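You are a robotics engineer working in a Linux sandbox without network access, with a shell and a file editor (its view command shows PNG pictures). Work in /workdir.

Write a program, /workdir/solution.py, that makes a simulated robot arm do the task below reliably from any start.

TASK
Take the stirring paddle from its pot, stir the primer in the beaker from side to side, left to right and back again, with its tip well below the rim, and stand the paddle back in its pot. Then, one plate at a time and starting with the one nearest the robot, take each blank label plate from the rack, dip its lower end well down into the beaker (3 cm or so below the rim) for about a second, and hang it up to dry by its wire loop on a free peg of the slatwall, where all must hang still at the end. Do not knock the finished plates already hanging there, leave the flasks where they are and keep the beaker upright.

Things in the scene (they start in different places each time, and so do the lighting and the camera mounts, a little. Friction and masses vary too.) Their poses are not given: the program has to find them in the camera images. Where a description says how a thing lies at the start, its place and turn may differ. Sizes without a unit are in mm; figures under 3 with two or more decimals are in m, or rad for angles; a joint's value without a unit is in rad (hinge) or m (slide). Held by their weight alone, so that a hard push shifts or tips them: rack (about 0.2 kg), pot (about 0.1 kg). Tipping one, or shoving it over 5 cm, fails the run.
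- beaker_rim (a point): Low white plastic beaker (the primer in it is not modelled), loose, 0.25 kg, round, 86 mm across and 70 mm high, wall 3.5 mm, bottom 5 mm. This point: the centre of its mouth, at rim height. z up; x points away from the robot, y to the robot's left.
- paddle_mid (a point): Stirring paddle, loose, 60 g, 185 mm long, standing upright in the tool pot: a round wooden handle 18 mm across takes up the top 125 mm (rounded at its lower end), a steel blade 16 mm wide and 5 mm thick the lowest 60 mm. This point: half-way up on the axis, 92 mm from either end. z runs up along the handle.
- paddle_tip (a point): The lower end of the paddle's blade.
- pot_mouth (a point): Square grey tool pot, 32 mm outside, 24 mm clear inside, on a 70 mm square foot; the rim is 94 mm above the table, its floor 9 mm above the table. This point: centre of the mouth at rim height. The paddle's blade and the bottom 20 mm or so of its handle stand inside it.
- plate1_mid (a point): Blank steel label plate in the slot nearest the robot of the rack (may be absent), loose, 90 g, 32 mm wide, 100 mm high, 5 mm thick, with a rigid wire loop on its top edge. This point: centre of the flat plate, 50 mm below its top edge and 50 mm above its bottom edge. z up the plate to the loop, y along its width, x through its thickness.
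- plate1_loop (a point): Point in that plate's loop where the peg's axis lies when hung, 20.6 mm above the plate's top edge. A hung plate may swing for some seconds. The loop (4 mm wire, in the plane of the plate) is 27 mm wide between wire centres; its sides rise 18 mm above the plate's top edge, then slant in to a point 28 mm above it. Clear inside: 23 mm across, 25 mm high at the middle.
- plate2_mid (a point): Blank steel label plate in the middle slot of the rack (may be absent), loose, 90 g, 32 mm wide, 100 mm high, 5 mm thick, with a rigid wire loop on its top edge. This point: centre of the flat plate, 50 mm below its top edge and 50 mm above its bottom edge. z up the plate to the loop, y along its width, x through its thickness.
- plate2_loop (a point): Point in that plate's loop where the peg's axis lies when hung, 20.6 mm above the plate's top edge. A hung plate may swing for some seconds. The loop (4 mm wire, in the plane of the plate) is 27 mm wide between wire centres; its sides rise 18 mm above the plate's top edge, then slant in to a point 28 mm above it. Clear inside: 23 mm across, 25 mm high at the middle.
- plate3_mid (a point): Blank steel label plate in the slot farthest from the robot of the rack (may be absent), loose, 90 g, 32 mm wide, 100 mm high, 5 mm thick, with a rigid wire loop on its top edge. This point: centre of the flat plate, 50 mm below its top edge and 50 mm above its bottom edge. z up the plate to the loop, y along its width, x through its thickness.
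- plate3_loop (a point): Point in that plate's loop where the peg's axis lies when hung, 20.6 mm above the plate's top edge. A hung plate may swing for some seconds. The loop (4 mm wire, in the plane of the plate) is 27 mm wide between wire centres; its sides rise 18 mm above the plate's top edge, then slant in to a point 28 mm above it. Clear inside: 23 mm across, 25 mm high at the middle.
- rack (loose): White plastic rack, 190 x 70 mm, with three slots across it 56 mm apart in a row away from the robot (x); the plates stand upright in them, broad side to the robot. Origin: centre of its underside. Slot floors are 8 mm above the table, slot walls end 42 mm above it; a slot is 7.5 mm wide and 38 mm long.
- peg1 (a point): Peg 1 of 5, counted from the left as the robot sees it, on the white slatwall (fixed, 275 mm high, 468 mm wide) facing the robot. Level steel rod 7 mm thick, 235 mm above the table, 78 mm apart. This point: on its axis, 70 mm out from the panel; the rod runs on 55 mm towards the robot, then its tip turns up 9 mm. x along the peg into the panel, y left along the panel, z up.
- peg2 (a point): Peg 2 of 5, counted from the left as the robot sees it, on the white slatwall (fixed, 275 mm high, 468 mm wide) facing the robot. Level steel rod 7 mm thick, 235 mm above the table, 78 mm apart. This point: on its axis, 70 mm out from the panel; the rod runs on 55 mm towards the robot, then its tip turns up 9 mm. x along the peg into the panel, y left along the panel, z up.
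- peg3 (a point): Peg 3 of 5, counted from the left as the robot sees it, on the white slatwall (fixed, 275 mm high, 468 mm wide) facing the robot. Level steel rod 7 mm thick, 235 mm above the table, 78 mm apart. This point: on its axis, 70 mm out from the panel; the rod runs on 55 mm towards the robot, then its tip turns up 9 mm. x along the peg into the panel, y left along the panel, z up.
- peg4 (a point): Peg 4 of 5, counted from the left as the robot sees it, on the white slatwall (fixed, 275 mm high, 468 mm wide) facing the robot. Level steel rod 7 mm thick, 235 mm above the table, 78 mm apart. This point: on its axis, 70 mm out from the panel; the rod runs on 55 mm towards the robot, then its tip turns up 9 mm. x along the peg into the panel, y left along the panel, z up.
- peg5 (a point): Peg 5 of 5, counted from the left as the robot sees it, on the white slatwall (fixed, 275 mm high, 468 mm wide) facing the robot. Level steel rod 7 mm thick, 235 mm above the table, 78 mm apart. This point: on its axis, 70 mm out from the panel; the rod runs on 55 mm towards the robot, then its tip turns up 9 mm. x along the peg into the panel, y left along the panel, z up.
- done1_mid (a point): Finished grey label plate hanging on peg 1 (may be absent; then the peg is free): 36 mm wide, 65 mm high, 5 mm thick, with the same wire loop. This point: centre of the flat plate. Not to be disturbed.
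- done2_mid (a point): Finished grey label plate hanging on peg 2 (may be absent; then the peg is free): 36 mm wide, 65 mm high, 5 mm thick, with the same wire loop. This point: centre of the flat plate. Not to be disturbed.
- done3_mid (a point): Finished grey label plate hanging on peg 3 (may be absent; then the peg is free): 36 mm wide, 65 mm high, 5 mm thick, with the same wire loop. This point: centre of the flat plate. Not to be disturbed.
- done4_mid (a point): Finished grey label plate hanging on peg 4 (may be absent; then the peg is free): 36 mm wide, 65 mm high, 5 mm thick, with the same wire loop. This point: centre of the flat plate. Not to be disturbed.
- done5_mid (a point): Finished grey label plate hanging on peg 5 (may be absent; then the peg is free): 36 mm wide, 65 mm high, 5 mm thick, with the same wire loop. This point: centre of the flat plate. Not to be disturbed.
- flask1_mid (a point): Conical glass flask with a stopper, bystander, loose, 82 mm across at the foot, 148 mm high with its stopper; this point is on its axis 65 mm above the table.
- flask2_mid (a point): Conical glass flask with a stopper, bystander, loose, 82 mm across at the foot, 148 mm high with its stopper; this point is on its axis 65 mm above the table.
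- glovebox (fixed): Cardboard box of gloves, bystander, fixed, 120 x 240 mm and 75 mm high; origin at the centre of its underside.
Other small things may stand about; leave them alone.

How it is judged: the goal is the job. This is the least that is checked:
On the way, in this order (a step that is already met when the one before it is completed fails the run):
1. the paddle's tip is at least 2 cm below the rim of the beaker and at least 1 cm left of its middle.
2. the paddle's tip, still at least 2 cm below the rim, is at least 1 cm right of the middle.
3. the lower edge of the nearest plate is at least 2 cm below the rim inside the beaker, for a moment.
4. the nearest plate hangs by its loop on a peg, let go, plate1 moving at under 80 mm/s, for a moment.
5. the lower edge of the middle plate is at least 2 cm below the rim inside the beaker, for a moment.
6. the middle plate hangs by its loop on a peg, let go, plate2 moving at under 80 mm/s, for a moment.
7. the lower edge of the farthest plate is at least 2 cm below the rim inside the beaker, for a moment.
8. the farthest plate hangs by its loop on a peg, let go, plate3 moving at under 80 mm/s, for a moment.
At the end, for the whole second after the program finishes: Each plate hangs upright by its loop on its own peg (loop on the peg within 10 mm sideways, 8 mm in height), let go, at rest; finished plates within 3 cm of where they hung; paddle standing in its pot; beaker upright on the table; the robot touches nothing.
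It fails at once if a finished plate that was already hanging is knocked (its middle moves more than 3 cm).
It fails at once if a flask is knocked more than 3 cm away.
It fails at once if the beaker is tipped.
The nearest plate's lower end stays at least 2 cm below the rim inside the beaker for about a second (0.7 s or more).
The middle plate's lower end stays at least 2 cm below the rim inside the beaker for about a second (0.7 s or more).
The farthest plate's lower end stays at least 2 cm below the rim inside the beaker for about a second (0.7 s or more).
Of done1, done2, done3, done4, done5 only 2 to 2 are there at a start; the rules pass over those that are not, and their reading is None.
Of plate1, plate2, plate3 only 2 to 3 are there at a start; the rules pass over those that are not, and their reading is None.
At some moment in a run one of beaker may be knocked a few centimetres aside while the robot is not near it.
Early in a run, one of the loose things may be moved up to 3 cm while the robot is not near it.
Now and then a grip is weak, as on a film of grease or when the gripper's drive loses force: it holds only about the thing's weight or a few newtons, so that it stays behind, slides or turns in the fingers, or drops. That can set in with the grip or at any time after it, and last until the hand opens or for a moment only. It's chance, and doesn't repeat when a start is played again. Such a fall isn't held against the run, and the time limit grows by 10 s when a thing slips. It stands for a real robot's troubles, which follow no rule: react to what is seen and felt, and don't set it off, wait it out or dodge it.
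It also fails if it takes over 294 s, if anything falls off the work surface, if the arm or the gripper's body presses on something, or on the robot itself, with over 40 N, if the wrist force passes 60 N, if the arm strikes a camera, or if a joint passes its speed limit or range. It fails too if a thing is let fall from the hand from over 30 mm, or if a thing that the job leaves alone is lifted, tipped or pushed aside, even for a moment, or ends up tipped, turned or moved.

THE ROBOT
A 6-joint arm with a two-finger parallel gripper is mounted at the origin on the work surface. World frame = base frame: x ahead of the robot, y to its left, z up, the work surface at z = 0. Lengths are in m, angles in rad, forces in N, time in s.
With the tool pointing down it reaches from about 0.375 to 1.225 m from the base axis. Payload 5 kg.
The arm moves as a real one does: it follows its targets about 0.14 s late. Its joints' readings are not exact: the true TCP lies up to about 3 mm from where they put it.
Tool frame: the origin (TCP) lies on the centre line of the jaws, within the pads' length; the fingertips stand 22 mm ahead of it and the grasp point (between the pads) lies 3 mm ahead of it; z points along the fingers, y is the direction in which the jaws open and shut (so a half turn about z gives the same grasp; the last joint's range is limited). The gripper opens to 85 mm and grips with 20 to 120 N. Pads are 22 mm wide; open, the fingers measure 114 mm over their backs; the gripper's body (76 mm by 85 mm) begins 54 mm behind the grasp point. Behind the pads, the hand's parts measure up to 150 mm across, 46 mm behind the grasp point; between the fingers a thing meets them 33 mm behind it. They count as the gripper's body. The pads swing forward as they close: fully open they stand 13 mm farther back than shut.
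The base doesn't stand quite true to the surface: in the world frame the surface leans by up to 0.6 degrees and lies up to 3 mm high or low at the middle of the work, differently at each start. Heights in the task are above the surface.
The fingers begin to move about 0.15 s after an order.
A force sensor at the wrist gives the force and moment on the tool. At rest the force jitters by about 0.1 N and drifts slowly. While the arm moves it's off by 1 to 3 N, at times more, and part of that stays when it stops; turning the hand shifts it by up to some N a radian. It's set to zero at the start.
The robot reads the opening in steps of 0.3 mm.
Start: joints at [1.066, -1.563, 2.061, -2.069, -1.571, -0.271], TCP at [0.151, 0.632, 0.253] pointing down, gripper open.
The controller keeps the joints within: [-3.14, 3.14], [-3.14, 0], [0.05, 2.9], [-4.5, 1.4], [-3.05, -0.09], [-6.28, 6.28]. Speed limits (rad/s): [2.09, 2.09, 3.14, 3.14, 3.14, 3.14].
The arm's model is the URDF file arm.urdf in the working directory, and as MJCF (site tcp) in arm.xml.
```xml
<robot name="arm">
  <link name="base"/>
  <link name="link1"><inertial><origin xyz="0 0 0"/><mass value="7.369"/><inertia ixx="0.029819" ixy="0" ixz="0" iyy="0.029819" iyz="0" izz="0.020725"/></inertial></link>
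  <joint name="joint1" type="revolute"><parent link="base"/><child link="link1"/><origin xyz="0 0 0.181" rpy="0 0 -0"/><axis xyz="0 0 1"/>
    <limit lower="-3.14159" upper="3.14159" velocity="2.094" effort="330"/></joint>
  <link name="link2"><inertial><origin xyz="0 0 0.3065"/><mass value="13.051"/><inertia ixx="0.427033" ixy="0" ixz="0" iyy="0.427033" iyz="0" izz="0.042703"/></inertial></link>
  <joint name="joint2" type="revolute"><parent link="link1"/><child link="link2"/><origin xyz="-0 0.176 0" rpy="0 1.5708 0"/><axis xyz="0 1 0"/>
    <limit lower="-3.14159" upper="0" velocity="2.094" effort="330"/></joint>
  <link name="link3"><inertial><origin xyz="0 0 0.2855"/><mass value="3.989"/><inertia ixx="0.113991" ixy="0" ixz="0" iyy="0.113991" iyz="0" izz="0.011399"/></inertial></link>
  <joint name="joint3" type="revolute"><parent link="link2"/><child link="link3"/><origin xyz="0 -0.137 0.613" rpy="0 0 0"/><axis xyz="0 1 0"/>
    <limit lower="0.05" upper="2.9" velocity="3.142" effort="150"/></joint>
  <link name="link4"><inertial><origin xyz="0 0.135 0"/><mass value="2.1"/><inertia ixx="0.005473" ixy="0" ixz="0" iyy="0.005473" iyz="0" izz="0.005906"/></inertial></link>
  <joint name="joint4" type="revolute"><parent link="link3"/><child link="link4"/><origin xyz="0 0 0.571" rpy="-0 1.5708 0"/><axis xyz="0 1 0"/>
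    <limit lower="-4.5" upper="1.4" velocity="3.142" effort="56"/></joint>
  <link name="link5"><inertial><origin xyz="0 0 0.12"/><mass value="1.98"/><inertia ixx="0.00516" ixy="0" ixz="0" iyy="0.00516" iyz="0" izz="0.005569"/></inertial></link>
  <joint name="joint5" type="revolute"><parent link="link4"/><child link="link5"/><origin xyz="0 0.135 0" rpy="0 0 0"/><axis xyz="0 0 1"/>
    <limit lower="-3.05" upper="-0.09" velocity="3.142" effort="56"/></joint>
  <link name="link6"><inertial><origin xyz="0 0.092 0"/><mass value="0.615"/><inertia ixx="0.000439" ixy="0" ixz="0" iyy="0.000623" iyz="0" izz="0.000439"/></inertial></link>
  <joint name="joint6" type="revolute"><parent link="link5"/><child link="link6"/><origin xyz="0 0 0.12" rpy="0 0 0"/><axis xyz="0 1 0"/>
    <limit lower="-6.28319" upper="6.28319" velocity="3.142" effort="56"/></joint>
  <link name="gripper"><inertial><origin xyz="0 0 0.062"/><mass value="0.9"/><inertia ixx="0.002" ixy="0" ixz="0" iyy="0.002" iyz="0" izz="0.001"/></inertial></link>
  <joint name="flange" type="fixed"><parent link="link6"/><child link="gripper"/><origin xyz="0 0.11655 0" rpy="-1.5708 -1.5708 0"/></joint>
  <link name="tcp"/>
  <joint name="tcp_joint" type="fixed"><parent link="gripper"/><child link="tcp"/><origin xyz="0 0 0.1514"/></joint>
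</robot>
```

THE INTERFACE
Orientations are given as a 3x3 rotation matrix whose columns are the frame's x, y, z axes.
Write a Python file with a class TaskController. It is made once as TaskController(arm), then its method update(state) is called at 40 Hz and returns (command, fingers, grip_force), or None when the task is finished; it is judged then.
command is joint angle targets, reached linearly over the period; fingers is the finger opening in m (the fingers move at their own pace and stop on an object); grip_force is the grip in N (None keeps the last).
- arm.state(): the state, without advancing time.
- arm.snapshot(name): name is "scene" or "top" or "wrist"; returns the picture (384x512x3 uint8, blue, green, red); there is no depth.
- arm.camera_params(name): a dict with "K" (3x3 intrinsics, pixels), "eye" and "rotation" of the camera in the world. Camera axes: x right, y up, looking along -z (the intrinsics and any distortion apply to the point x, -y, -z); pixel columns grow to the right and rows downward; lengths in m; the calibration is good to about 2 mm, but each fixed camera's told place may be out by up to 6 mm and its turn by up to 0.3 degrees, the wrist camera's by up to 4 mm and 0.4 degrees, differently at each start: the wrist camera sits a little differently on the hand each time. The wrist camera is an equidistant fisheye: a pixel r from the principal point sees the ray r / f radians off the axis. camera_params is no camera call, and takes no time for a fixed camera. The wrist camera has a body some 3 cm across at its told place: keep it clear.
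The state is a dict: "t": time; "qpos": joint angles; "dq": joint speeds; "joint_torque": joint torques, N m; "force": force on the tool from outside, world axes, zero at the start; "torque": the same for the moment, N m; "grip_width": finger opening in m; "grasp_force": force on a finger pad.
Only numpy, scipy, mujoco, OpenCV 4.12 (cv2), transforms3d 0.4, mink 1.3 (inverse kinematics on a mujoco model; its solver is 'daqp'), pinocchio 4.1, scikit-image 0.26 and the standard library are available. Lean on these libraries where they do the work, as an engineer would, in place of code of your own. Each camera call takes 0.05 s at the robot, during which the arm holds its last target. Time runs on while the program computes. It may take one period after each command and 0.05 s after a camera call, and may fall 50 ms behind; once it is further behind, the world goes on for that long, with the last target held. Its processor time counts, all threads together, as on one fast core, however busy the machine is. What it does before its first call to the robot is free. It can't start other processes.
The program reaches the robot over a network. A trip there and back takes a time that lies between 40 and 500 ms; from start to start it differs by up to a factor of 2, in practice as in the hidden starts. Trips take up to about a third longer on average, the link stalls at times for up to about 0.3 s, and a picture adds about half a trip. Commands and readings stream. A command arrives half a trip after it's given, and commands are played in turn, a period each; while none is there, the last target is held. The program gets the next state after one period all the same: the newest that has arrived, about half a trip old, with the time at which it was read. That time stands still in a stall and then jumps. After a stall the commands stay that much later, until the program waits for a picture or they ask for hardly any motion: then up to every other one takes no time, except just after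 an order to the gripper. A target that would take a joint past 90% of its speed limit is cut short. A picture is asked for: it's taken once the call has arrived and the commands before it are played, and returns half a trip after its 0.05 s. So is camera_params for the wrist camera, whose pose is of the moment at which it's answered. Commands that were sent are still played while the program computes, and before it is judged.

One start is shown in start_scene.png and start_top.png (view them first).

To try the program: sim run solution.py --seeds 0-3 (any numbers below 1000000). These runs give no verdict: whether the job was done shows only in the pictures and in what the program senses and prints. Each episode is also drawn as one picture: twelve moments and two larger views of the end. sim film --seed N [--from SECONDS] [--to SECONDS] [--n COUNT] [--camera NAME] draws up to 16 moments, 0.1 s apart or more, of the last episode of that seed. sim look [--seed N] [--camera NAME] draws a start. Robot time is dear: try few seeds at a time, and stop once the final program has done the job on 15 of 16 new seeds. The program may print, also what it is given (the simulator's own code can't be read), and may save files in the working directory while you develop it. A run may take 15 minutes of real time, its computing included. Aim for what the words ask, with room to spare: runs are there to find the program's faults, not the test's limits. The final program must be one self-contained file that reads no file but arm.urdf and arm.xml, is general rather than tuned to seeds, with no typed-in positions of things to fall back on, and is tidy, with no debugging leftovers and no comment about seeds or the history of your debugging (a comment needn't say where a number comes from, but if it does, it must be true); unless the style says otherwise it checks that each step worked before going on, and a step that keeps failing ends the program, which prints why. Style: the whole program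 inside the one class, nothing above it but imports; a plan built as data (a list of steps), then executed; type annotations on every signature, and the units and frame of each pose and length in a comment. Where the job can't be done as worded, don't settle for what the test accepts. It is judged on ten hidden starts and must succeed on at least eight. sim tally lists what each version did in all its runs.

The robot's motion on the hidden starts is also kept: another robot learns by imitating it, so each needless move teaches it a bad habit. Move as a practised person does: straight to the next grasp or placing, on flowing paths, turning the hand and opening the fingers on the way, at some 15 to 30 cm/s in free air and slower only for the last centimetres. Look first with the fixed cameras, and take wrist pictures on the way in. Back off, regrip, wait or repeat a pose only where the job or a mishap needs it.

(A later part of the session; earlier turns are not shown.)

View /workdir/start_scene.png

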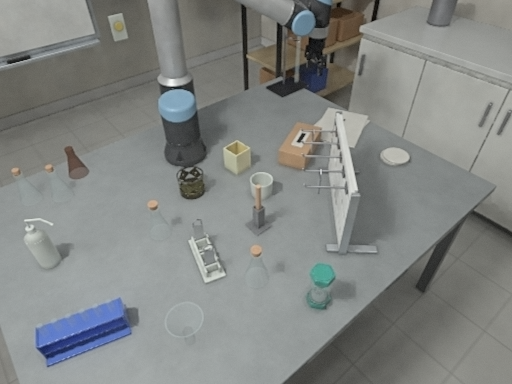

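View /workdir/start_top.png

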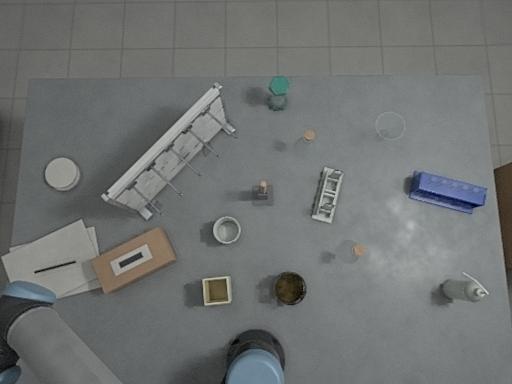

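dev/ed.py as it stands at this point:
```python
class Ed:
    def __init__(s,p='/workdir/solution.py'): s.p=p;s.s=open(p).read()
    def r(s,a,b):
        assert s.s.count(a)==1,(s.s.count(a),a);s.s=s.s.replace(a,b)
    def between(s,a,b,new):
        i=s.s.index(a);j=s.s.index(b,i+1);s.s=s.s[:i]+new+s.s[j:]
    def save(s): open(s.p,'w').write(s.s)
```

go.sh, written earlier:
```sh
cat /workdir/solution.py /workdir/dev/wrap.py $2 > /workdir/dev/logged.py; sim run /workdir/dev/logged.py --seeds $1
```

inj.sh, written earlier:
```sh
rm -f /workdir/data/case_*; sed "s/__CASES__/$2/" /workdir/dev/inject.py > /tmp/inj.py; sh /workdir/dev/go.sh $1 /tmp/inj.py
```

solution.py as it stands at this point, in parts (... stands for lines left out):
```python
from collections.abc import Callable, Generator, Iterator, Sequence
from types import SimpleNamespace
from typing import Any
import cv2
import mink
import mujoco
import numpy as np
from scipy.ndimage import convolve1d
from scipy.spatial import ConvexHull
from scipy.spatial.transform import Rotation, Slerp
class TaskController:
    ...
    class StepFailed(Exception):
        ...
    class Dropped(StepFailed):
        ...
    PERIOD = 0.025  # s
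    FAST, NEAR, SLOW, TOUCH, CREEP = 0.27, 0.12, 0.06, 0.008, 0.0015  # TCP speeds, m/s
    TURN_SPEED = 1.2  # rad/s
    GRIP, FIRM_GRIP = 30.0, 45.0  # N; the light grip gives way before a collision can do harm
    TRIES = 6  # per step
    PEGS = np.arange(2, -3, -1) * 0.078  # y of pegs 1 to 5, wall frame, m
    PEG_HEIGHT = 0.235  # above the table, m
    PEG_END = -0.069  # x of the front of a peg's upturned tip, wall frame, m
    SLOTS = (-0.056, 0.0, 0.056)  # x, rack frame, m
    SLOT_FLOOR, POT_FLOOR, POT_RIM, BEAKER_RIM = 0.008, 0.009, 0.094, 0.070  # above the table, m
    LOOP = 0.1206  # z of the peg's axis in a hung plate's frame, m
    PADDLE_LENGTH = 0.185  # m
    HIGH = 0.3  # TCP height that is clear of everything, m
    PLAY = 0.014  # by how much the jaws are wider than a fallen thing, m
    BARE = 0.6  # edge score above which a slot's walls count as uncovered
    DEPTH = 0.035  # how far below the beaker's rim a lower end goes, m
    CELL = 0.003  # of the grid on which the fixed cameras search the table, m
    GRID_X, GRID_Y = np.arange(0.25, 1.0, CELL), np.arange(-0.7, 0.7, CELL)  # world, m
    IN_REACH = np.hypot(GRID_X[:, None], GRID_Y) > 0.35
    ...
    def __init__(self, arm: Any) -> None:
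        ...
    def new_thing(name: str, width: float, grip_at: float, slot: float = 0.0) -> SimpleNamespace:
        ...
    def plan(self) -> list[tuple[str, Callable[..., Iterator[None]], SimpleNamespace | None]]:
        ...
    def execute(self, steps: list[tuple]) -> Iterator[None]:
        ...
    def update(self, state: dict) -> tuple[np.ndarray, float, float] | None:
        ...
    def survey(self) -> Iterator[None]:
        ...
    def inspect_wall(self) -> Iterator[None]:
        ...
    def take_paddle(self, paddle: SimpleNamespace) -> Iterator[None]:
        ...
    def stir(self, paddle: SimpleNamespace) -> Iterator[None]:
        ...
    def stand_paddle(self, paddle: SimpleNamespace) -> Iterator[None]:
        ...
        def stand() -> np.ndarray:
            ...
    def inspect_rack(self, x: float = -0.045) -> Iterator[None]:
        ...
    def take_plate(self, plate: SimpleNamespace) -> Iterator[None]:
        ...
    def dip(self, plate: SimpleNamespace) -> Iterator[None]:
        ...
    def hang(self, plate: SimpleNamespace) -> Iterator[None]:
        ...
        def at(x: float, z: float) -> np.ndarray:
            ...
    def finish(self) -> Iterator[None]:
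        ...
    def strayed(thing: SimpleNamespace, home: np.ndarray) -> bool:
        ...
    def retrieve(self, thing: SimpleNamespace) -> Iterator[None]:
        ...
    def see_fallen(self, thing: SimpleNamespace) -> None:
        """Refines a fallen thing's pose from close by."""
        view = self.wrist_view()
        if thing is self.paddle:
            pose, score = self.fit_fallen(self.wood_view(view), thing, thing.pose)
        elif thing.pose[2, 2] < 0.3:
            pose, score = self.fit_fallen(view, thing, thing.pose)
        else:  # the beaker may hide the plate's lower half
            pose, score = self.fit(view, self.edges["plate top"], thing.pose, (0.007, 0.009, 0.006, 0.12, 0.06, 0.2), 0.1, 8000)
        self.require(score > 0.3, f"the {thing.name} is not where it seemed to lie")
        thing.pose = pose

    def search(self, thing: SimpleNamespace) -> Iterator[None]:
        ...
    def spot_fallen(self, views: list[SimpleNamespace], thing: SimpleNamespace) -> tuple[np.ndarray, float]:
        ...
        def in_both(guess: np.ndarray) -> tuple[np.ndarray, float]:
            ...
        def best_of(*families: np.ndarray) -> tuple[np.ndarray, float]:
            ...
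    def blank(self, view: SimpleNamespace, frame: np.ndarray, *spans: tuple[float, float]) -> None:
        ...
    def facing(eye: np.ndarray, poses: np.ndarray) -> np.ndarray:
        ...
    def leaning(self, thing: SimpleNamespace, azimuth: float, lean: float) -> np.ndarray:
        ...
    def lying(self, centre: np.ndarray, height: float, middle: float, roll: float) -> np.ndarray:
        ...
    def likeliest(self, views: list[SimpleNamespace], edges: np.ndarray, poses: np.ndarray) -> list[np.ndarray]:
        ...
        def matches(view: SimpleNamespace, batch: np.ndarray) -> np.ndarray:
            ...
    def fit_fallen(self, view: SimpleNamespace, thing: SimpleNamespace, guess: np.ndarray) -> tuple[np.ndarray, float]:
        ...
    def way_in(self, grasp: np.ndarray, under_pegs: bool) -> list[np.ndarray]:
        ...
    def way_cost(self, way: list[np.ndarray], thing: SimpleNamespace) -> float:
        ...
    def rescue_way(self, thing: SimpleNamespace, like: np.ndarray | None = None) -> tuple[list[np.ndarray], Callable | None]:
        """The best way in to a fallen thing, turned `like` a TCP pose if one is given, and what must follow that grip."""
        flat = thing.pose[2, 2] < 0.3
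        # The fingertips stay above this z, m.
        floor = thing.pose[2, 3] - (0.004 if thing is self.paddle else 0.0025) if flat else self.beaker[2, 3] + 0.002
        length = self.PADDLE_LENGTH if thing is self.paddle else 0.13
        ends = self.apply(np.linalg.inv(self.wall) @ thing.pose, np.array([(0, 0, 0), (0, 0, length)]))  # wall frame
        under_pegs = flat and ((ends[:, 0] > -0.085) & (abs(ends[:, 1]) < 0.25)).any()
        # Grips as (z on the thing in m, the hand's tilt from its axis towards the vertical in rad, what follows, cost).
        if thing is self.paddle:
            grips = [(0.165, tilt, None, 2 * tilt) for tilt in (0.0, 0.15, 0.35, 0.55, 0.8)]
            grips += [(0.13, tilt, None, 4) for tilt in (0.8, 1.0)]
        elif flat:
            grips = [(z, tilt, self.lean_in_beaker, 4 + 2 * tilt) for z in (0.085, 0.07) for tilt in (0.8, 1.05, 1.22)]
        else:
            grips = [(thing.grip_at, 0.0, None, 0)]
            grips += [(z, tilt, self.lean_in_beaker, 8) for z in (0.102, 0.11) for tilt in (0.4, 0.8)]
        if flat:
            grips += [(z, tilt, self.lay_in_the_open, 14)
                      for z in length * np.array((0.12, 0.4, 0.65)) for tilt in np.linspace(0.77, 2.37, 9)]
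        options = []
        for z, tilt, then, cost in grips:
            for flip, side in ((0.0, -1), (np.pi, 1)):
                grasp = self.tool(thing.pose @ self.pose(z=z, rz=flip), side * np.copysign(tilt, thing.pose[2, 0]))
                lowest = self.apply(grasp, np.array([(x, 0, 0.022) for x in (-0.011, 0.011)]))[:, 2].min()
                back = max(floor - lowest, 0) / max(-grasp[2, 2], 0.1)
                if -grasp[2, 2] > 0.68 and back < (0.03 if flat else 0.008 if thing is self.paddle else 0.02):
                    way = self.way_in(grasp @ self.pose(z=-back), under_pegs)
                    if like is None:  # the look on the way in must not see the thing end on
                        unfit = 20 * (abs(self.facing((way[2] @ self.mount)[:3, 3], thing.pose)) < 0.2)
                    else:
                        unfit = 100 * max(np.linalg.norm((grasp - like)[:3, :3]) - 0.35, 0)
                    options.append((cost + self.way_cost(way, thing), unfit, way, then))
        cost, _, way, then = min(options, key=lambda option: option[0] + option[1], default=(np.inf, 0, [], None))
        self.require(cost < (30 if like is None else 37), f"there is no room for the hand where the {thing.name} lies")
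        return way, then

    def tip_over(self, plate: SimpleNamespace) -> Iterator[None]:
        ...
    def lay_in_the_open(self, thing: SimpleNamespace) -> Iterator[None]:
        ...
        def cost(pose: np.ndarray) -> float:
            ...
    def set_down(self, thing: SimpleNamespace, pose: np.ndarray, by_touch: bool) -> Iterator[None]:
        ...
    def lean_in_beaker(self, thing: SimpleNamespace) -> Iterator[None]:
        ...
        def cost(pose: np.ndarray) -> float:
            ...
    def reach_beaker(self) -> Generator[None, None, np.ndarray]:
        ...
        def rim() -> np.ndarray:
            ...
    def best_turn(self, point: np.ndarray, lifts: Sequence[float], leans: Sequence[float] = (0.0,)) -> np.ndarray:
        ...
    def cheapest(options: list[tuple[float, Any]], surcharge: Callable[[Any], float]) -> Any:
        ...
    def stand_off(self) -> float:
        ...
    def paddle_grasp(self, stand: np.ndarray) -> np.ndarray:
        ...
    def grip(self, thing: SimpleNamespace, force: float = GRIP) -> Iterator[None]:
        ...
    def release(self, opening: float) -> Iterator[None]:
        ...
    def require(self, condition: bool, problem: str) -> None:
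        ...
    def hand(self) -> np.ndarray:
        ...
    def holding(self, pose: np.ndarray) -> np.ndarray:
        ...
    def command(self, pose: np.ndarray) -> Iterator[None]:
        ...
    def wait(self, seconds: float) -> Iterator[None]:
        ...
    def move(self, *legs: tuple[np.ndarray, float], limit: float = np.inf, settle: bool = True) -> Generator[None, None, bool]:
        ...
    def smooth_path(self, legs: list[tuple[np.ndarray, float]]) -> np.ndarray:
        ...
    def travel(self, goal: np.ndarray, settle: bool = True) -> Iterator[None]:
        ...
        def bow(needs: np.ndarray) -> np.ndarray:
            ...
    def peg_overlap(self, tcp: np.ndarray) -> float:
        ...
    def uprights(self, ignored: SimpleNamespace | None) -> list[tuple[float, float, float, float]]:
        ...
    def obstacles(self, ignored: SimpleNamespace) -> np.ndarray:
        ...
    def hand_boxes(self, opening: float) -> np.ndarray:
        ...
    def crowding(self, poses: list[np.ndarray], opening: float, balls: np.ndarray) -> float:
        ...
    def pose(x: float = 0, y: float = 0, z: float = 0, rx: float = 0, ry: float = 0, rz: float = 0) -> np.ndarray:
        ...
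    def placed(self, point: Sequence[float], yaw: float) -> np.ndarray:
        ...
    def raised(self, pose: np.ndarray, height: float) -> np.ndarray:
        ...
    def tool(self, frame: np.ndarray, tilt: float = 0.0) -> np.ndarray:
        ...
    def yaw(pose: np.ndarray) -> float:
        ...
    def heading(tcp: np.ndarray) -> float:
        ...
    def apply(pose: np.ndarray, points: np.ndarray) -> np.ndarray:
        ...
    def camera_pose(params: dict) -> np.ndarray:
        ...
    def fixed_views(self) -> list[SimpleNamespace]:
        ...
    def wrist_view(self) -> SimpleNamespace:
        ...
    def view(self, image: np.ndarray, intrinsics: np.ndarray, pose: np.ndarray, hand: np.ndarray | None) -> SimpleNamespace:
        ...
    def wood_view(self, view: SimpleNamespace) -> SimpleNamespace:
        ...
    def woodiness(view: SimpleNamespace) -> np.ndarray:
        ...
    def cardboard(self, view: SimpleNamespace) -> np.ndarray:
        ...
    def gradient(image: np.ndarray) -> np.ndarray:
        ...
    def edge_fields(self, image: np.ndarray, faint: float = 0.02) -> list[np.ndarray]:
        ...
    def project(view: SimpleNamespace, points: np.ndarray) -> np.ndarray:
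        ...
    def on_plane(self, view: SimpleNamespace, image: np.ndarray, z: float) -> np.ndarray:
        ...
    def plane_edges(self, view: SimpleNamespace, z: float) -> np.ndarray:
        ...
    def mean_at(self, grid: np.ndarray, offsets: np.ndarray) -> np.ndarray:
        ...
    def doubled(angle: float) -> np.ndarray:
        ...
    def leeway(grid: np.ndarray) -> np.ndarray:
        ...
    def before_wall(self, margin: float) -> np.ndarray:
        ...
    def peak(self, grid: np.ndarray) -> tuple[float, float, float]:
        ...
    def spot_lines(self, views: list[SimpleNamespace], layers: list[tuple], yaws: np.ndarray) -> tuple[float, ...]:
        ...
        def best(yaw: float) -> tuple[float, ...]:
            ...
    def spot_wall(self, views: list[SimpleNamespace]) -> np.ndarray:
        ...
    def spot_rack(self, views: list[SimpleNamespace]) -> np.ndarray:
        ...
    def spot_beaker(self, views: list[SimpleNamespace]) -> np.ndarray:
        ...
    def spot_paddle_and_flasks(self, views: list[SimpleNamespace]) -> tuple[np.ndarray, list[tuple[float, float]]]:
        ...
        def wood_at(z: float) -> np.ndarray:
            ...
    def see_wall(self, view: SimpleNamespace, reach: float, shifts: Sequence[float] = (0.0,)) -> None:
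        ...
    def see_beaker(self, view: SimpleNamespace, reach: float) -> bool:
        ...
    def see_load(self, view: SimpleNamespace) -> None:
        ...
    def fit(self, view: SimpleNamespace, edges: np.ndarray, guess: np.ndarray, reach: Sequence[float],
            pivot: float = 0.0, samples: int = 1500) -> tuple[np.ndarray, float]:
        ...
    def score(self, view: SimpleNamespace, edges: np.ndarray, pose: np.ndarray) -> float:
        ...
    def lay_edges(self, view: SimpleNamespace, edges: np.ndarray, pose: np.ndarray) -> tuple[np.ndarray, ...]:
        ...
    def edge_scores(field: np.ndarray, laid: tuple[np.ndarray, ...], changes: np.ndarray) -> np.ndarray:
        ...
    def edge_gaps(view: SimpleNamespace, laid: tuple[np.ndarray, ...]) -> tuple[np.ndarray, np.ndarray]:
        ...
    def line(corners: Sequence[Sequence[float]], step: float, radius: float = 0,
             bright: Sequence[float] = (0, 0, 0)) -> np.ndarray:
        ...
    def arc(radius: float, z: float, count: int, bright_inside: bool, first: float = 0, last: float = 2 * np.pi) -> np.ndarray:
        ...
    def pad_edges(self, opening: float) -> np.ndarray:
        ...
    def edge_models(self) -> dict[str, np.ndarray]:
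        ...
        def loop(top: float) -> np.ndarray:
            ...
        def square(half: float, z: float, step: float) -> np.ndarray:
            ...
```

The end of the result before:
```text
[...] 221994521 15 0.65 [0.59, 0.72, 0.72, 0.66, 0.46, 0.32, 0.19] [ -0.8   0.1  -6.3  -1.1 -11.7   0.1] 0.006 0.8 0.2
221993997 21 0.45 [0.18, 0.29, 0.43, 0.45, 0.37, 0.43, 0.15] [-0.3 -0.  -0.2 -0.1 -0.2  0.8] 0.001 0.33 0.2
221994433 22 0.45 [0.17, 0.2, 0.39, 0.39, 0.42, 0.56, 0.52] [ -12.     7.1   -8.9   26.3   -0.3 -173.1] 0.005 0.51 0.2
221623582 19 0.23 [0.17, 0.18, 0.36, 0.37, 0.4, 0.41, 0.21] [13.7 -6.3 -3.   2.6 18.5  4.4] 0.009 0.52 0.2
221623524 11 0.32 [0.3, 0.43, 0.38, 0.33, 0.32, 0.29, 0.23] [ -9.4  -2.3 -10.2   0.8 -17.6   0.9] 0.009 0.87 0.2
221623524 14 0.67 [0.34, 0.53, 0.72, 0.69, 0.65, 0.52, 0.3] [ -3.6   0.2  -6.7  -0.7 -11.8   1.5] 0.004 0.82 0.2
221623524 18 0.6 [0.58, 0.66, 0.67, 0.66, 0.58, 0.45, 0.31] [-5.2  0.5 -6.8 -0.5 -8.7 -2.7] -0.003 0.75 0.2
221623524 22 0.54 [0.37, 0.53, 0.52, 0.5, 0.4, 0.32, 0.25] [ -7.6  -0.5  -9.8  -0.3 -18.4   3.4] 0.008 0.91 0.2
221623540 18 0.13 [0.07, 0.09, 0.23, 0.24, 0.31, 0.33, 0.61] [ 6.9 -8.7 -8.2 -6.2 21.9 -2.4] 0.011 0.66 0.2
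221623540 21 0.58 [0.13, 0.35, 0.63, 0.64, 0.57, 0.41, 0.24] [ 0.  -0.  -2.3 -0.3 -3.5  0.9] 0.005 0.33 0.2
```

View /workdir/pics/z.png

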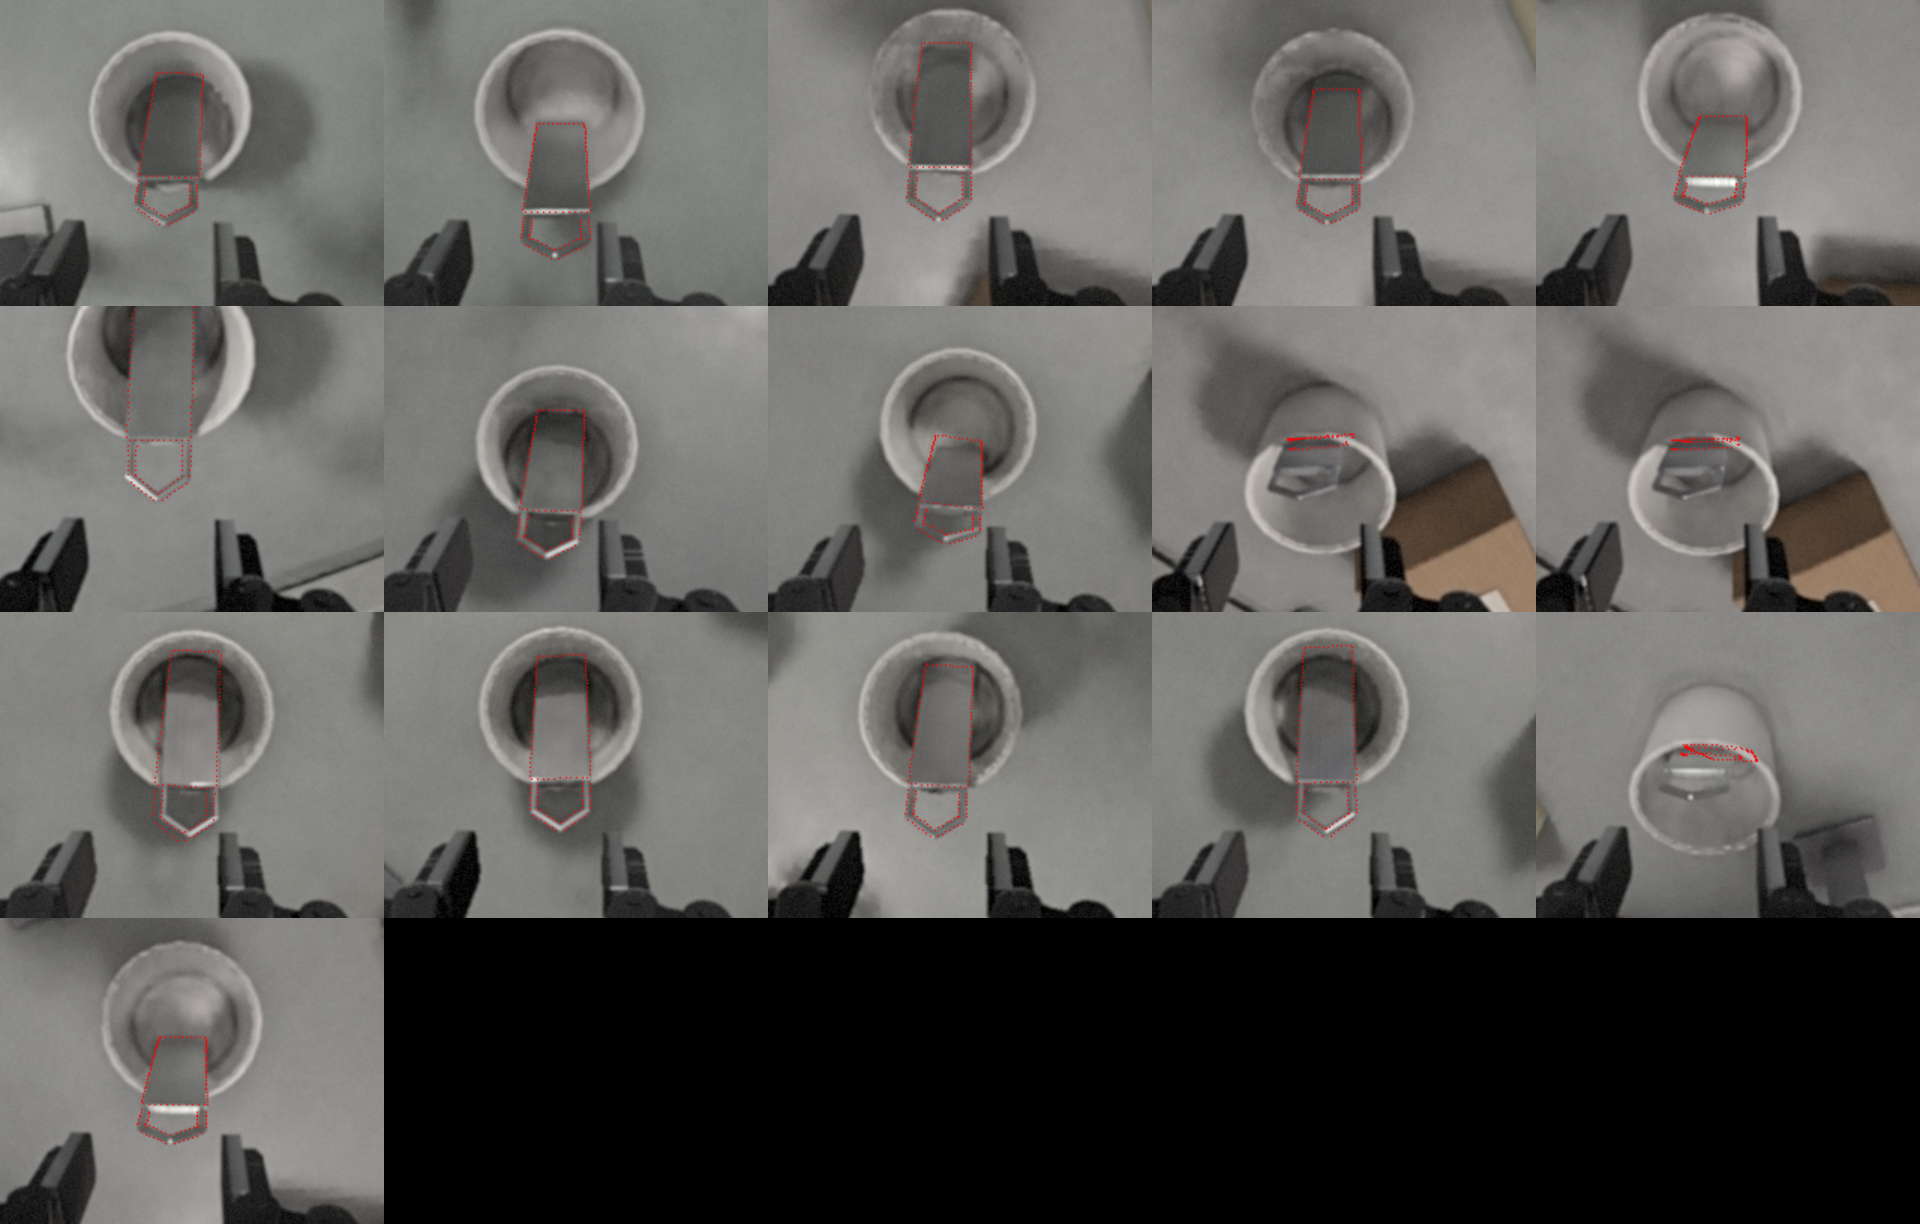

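```bash
cd /workdir/dev && python - <<'E'
from ed import Ed
e=Ed()
e.between("        else:  # the beaker may hide the plate's lower half","        self.require(score > 0.3, f",'''        else:  # the beaker may hide or shade the plate's lower half, which leaves its lean in doubt
            eye = view.pose[:3, 3]
            near_side = thing.pose @ self.pose(rz=np.pi * (self.facing(eye, thing.pose) < 0))
            guesses = [near_side @ self.pose(z=0.065, ry=lean) @ self.pose(z=-0.065) for lean in (-0.3, -0.15, 0.0, 0.15, 0.3)]
            fits = [self.fit(view, self.edges["plate top"], guess, (0.007, 0.009, 0.008, 0.12, 0.06, 0.2), 0.1, 8000)
                    for guess in guesses]
            pose, score = max(((pose, score * (self.facing(eye, pose) > 0.2)) for pose, score in fits), key=lambda fit: fit[1])
''')
e.between("                    if like is None:  # the look","                    else:\n                        unfit = 100",'''                    if like is None:  # the look on the way in must not see the thing end on, and best sees its upper side
                        facing = self.facing((way[2] @ self.mount)[:3, 3], thing.pose) * np.copysign(1, thing.pose[2, 0])
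                        unfit = 20 * (abs(facing) < 0.2) + 3 * (facing < 0)
''')
e.save()
E
cd ..; pyflakes solution.py; sh dev/inj.sh 16-16 "[('dip',2.7,50)]" & cd /workdir; sleep 2; sim run solution.py --seeds 300-307; wait
```

```text
seed 300: ran (35.1 s, 0.83 s of it while the program computed)
  peaks (forces smoothed over 0.04 s; joint_speed as a share of its limit): {'wrist_N': 2.22, 'joint_speed': 0.45}
  printed:
    9.8 s: could not take the paddle: the fingers closed to 0 mm
    14.6 s: could not take the paddle: the fingers closed to 0 mm
    19.4 s: could not take the paddle: the fingers closed to 0 mm
    24.2 s: could not take the paddle: the fingers closed to 0 mm
    29.0 s: could not take the paddle: the fingers closed to 0 mm
    33.7 s: could not take the paddle: the fingers closed to 0 mm
    Stopping: the step 'take the paddle' failed 6 times.
seed 301: ran (46.27 s, 0.88 s of it while the program computed)
  peaks (forces smoothed over 0.04 s; joint_speed as a share of its limit): {'wrist_N': 13.65, 'joint_speed': 0.49}
  printed:
    45.0 s: done, 2 plates hung.
seed 302: ran (76.58 s, 1.26 s of it while the program computed)
  peaks (forces smoothed over 0.04 s; joint_speed as a share of its limit): {'wrist_N': 12.76, 'joint_speed': 0.43}
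  printed:
    17.1 s: could not stand the paddle in its pot: the paddle caught on the pot
    21.4 s: could not stand the paddle in its pot: the paddle caught on the pot
    25.9 s: could not stand the paddle in its pot: the paddle caught on the pot
    75.2 s: done, 3 plates hung.
seed 303: ran (59.11 s, 0.99 s of it while the program computed)
  peaks (forces smoothed over 0.04 s; joint_speed as a share of its limit): {'wrist_N': 12.89, 'joint_speed': 0.52}
  printed:
    57.8 s: done, 3 plates hung.
seed 16: ran (74.18 s, 5.27 s of it while the program computed)
  peaks (forces smoothed over 0.04 s; joint_speed as a share of its limit): {'wrist_N': 13.04, 'joint_speed': 0.53}
  printed:
    LOG 22260220158
    CASE ('dip', 2.7, 50)
    24.3 s: could not dip plate 1: the plate slipped out of the fingers
seed 16 drawn, picture: /workdir/pics/film_79_16.png
1 run
seed 304: ran (59.43 s, 0.68 s of it while the program computed)
  peaks (forces smoothed over 0.04 s; joint_speed as a share of its limit): {'wrist_N': 10.92, 'joint_speed': 0.42}
  printed:
    58.1 s: done, 3 plates hung.
seed 305: ran (65.71 s, 0.79 s of it while the program computed)
  peaks (forces smoothed over 0.04 s; joint_speed as a share of its limit): {'wrist_N': 12.38, 'joint_speed': 0.49}
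  printed:
    7.5 s: could not stir: the paddle slipped out of the fingers
    64.4 s: done, 3 plates hung.
seed 306: ran (62.53 s, 0.82 s of it while the program computed)
  peaks (forces smoothed over 0.04 s; joint_speed as a share of its limit): {'wrist_N': 12.23, 'joint_speed': 0.5}
  printed:
    61.2 s: done, 3 plates hung.
seed 307: ran (61.62 s, 1.16 s of it while the program computed)
  peaks (forces smoothed over 0.04 s; joint_speed as a share of its limit): {'wrist_N': 14.82, 'joint_speed': 0.56}
  printed:
    60.3 s: done, 3 plates hung.
seed 300 drawn, picture: /workdir/pics/film_87_300.png
seed 301 drawn, picture: /workdir/pics/film_87_301.png
seed 302 drawn, picture: /workdir/pics/film_87_302.png
seed 303 drawn, picture: /workdir/pics/film_87_303.png
seed 304 drawn, picture: /workdir/pics/film_87_304.png
seed 305 drawn, picture: /workdir/pics/film_87_305.png
seed 306 drawn, picture: /workdir/pics/film_87_306.png
seed 307 drawn, picture: /workdir/pics/film_87_307.png
8 run
```

View /workdir/pics/film_87_300.png

```bash
cd /workdir; cat > /tmp/short.py <<'E'

_B2=TaskController
class TaskController(_B2):
    def update(s,st):
        if s.cur.startswith('look') or s.attempt>0 and s.cur.startswith('take') or st['t']>23: s.program=iter(())
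        return super().update(st)
E
sh dev/go.sh 300,302 /tmp/short.py || true
```

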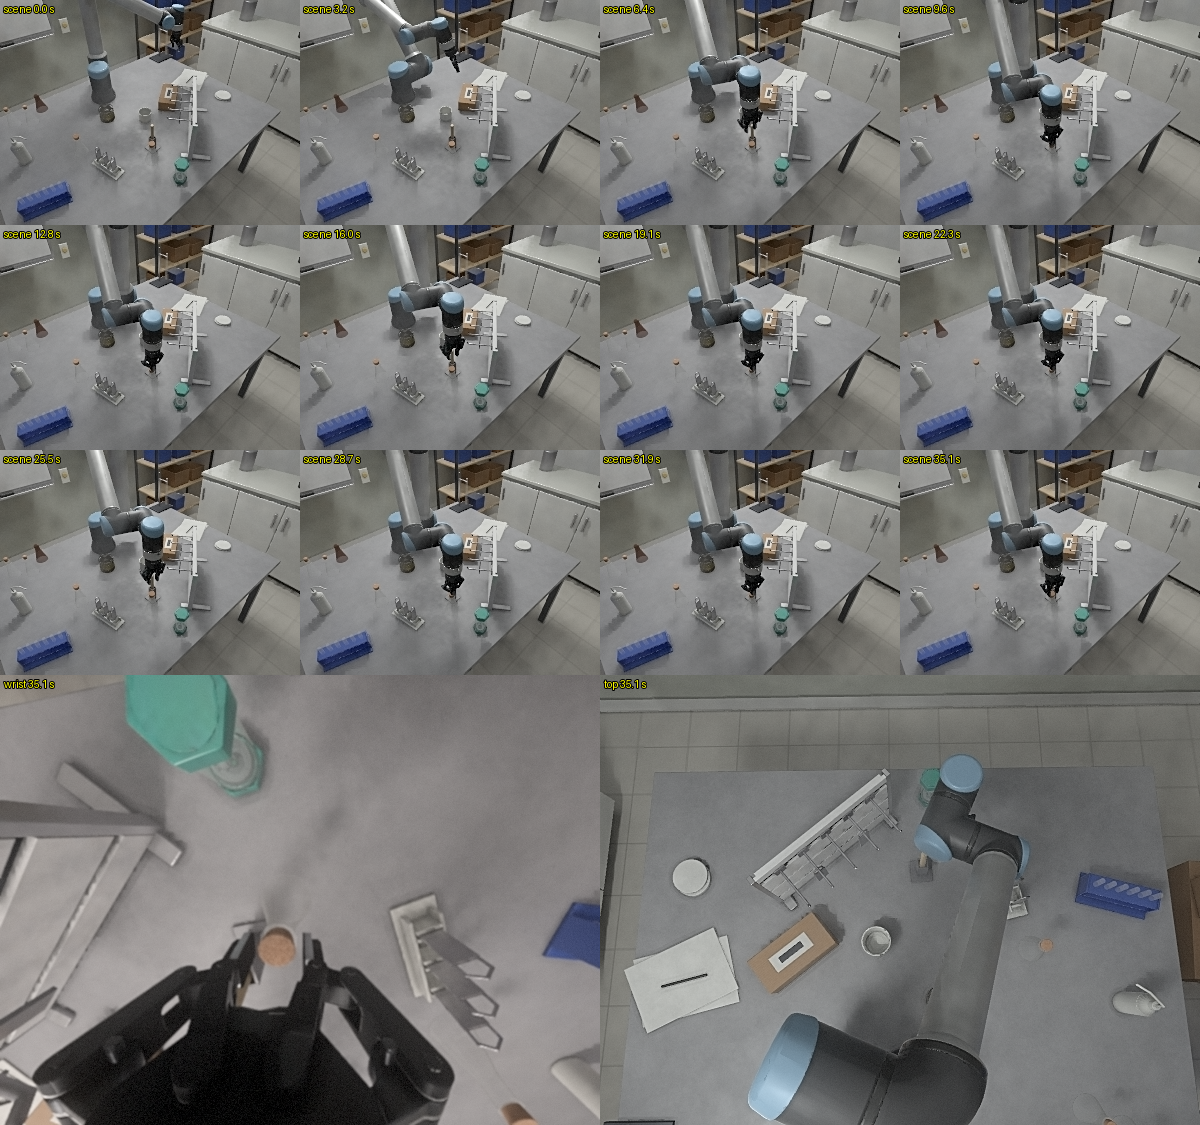

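```text
seed 300: ran (11.24 s, 0.65 s of it while the program computed)
  peaks (forces smoothed over 0.04 s; joint_speed as a share of its limit): {'wrist_N': 1.67, 'joint_speed': 0.45}
  printed:
    LOG 22291873944
    9.6 s: could not take the paddle: the fingers closed to 0 mm
seed 302: ran (24.67 s, 0.59 s of it while the program computed)
  peaks (forces smoothed over 0.04 s; joint_speed as a share of its limit): {'wrist_N': 11.35, 'joint_speed': 0.42}
  printed:
    LOG 22291876110
    16.9 s: could not stand the paddle in its pot: the paddle caught on the pot
    21.2 s: could not stand the paddle in its pot: the paddle caught on the pot
seed 300 drawn, picture: /workdir/pics/film_89_300.png
seed 302 drawn, picture: /workdir/pics/film_89_302.png
2 run
```

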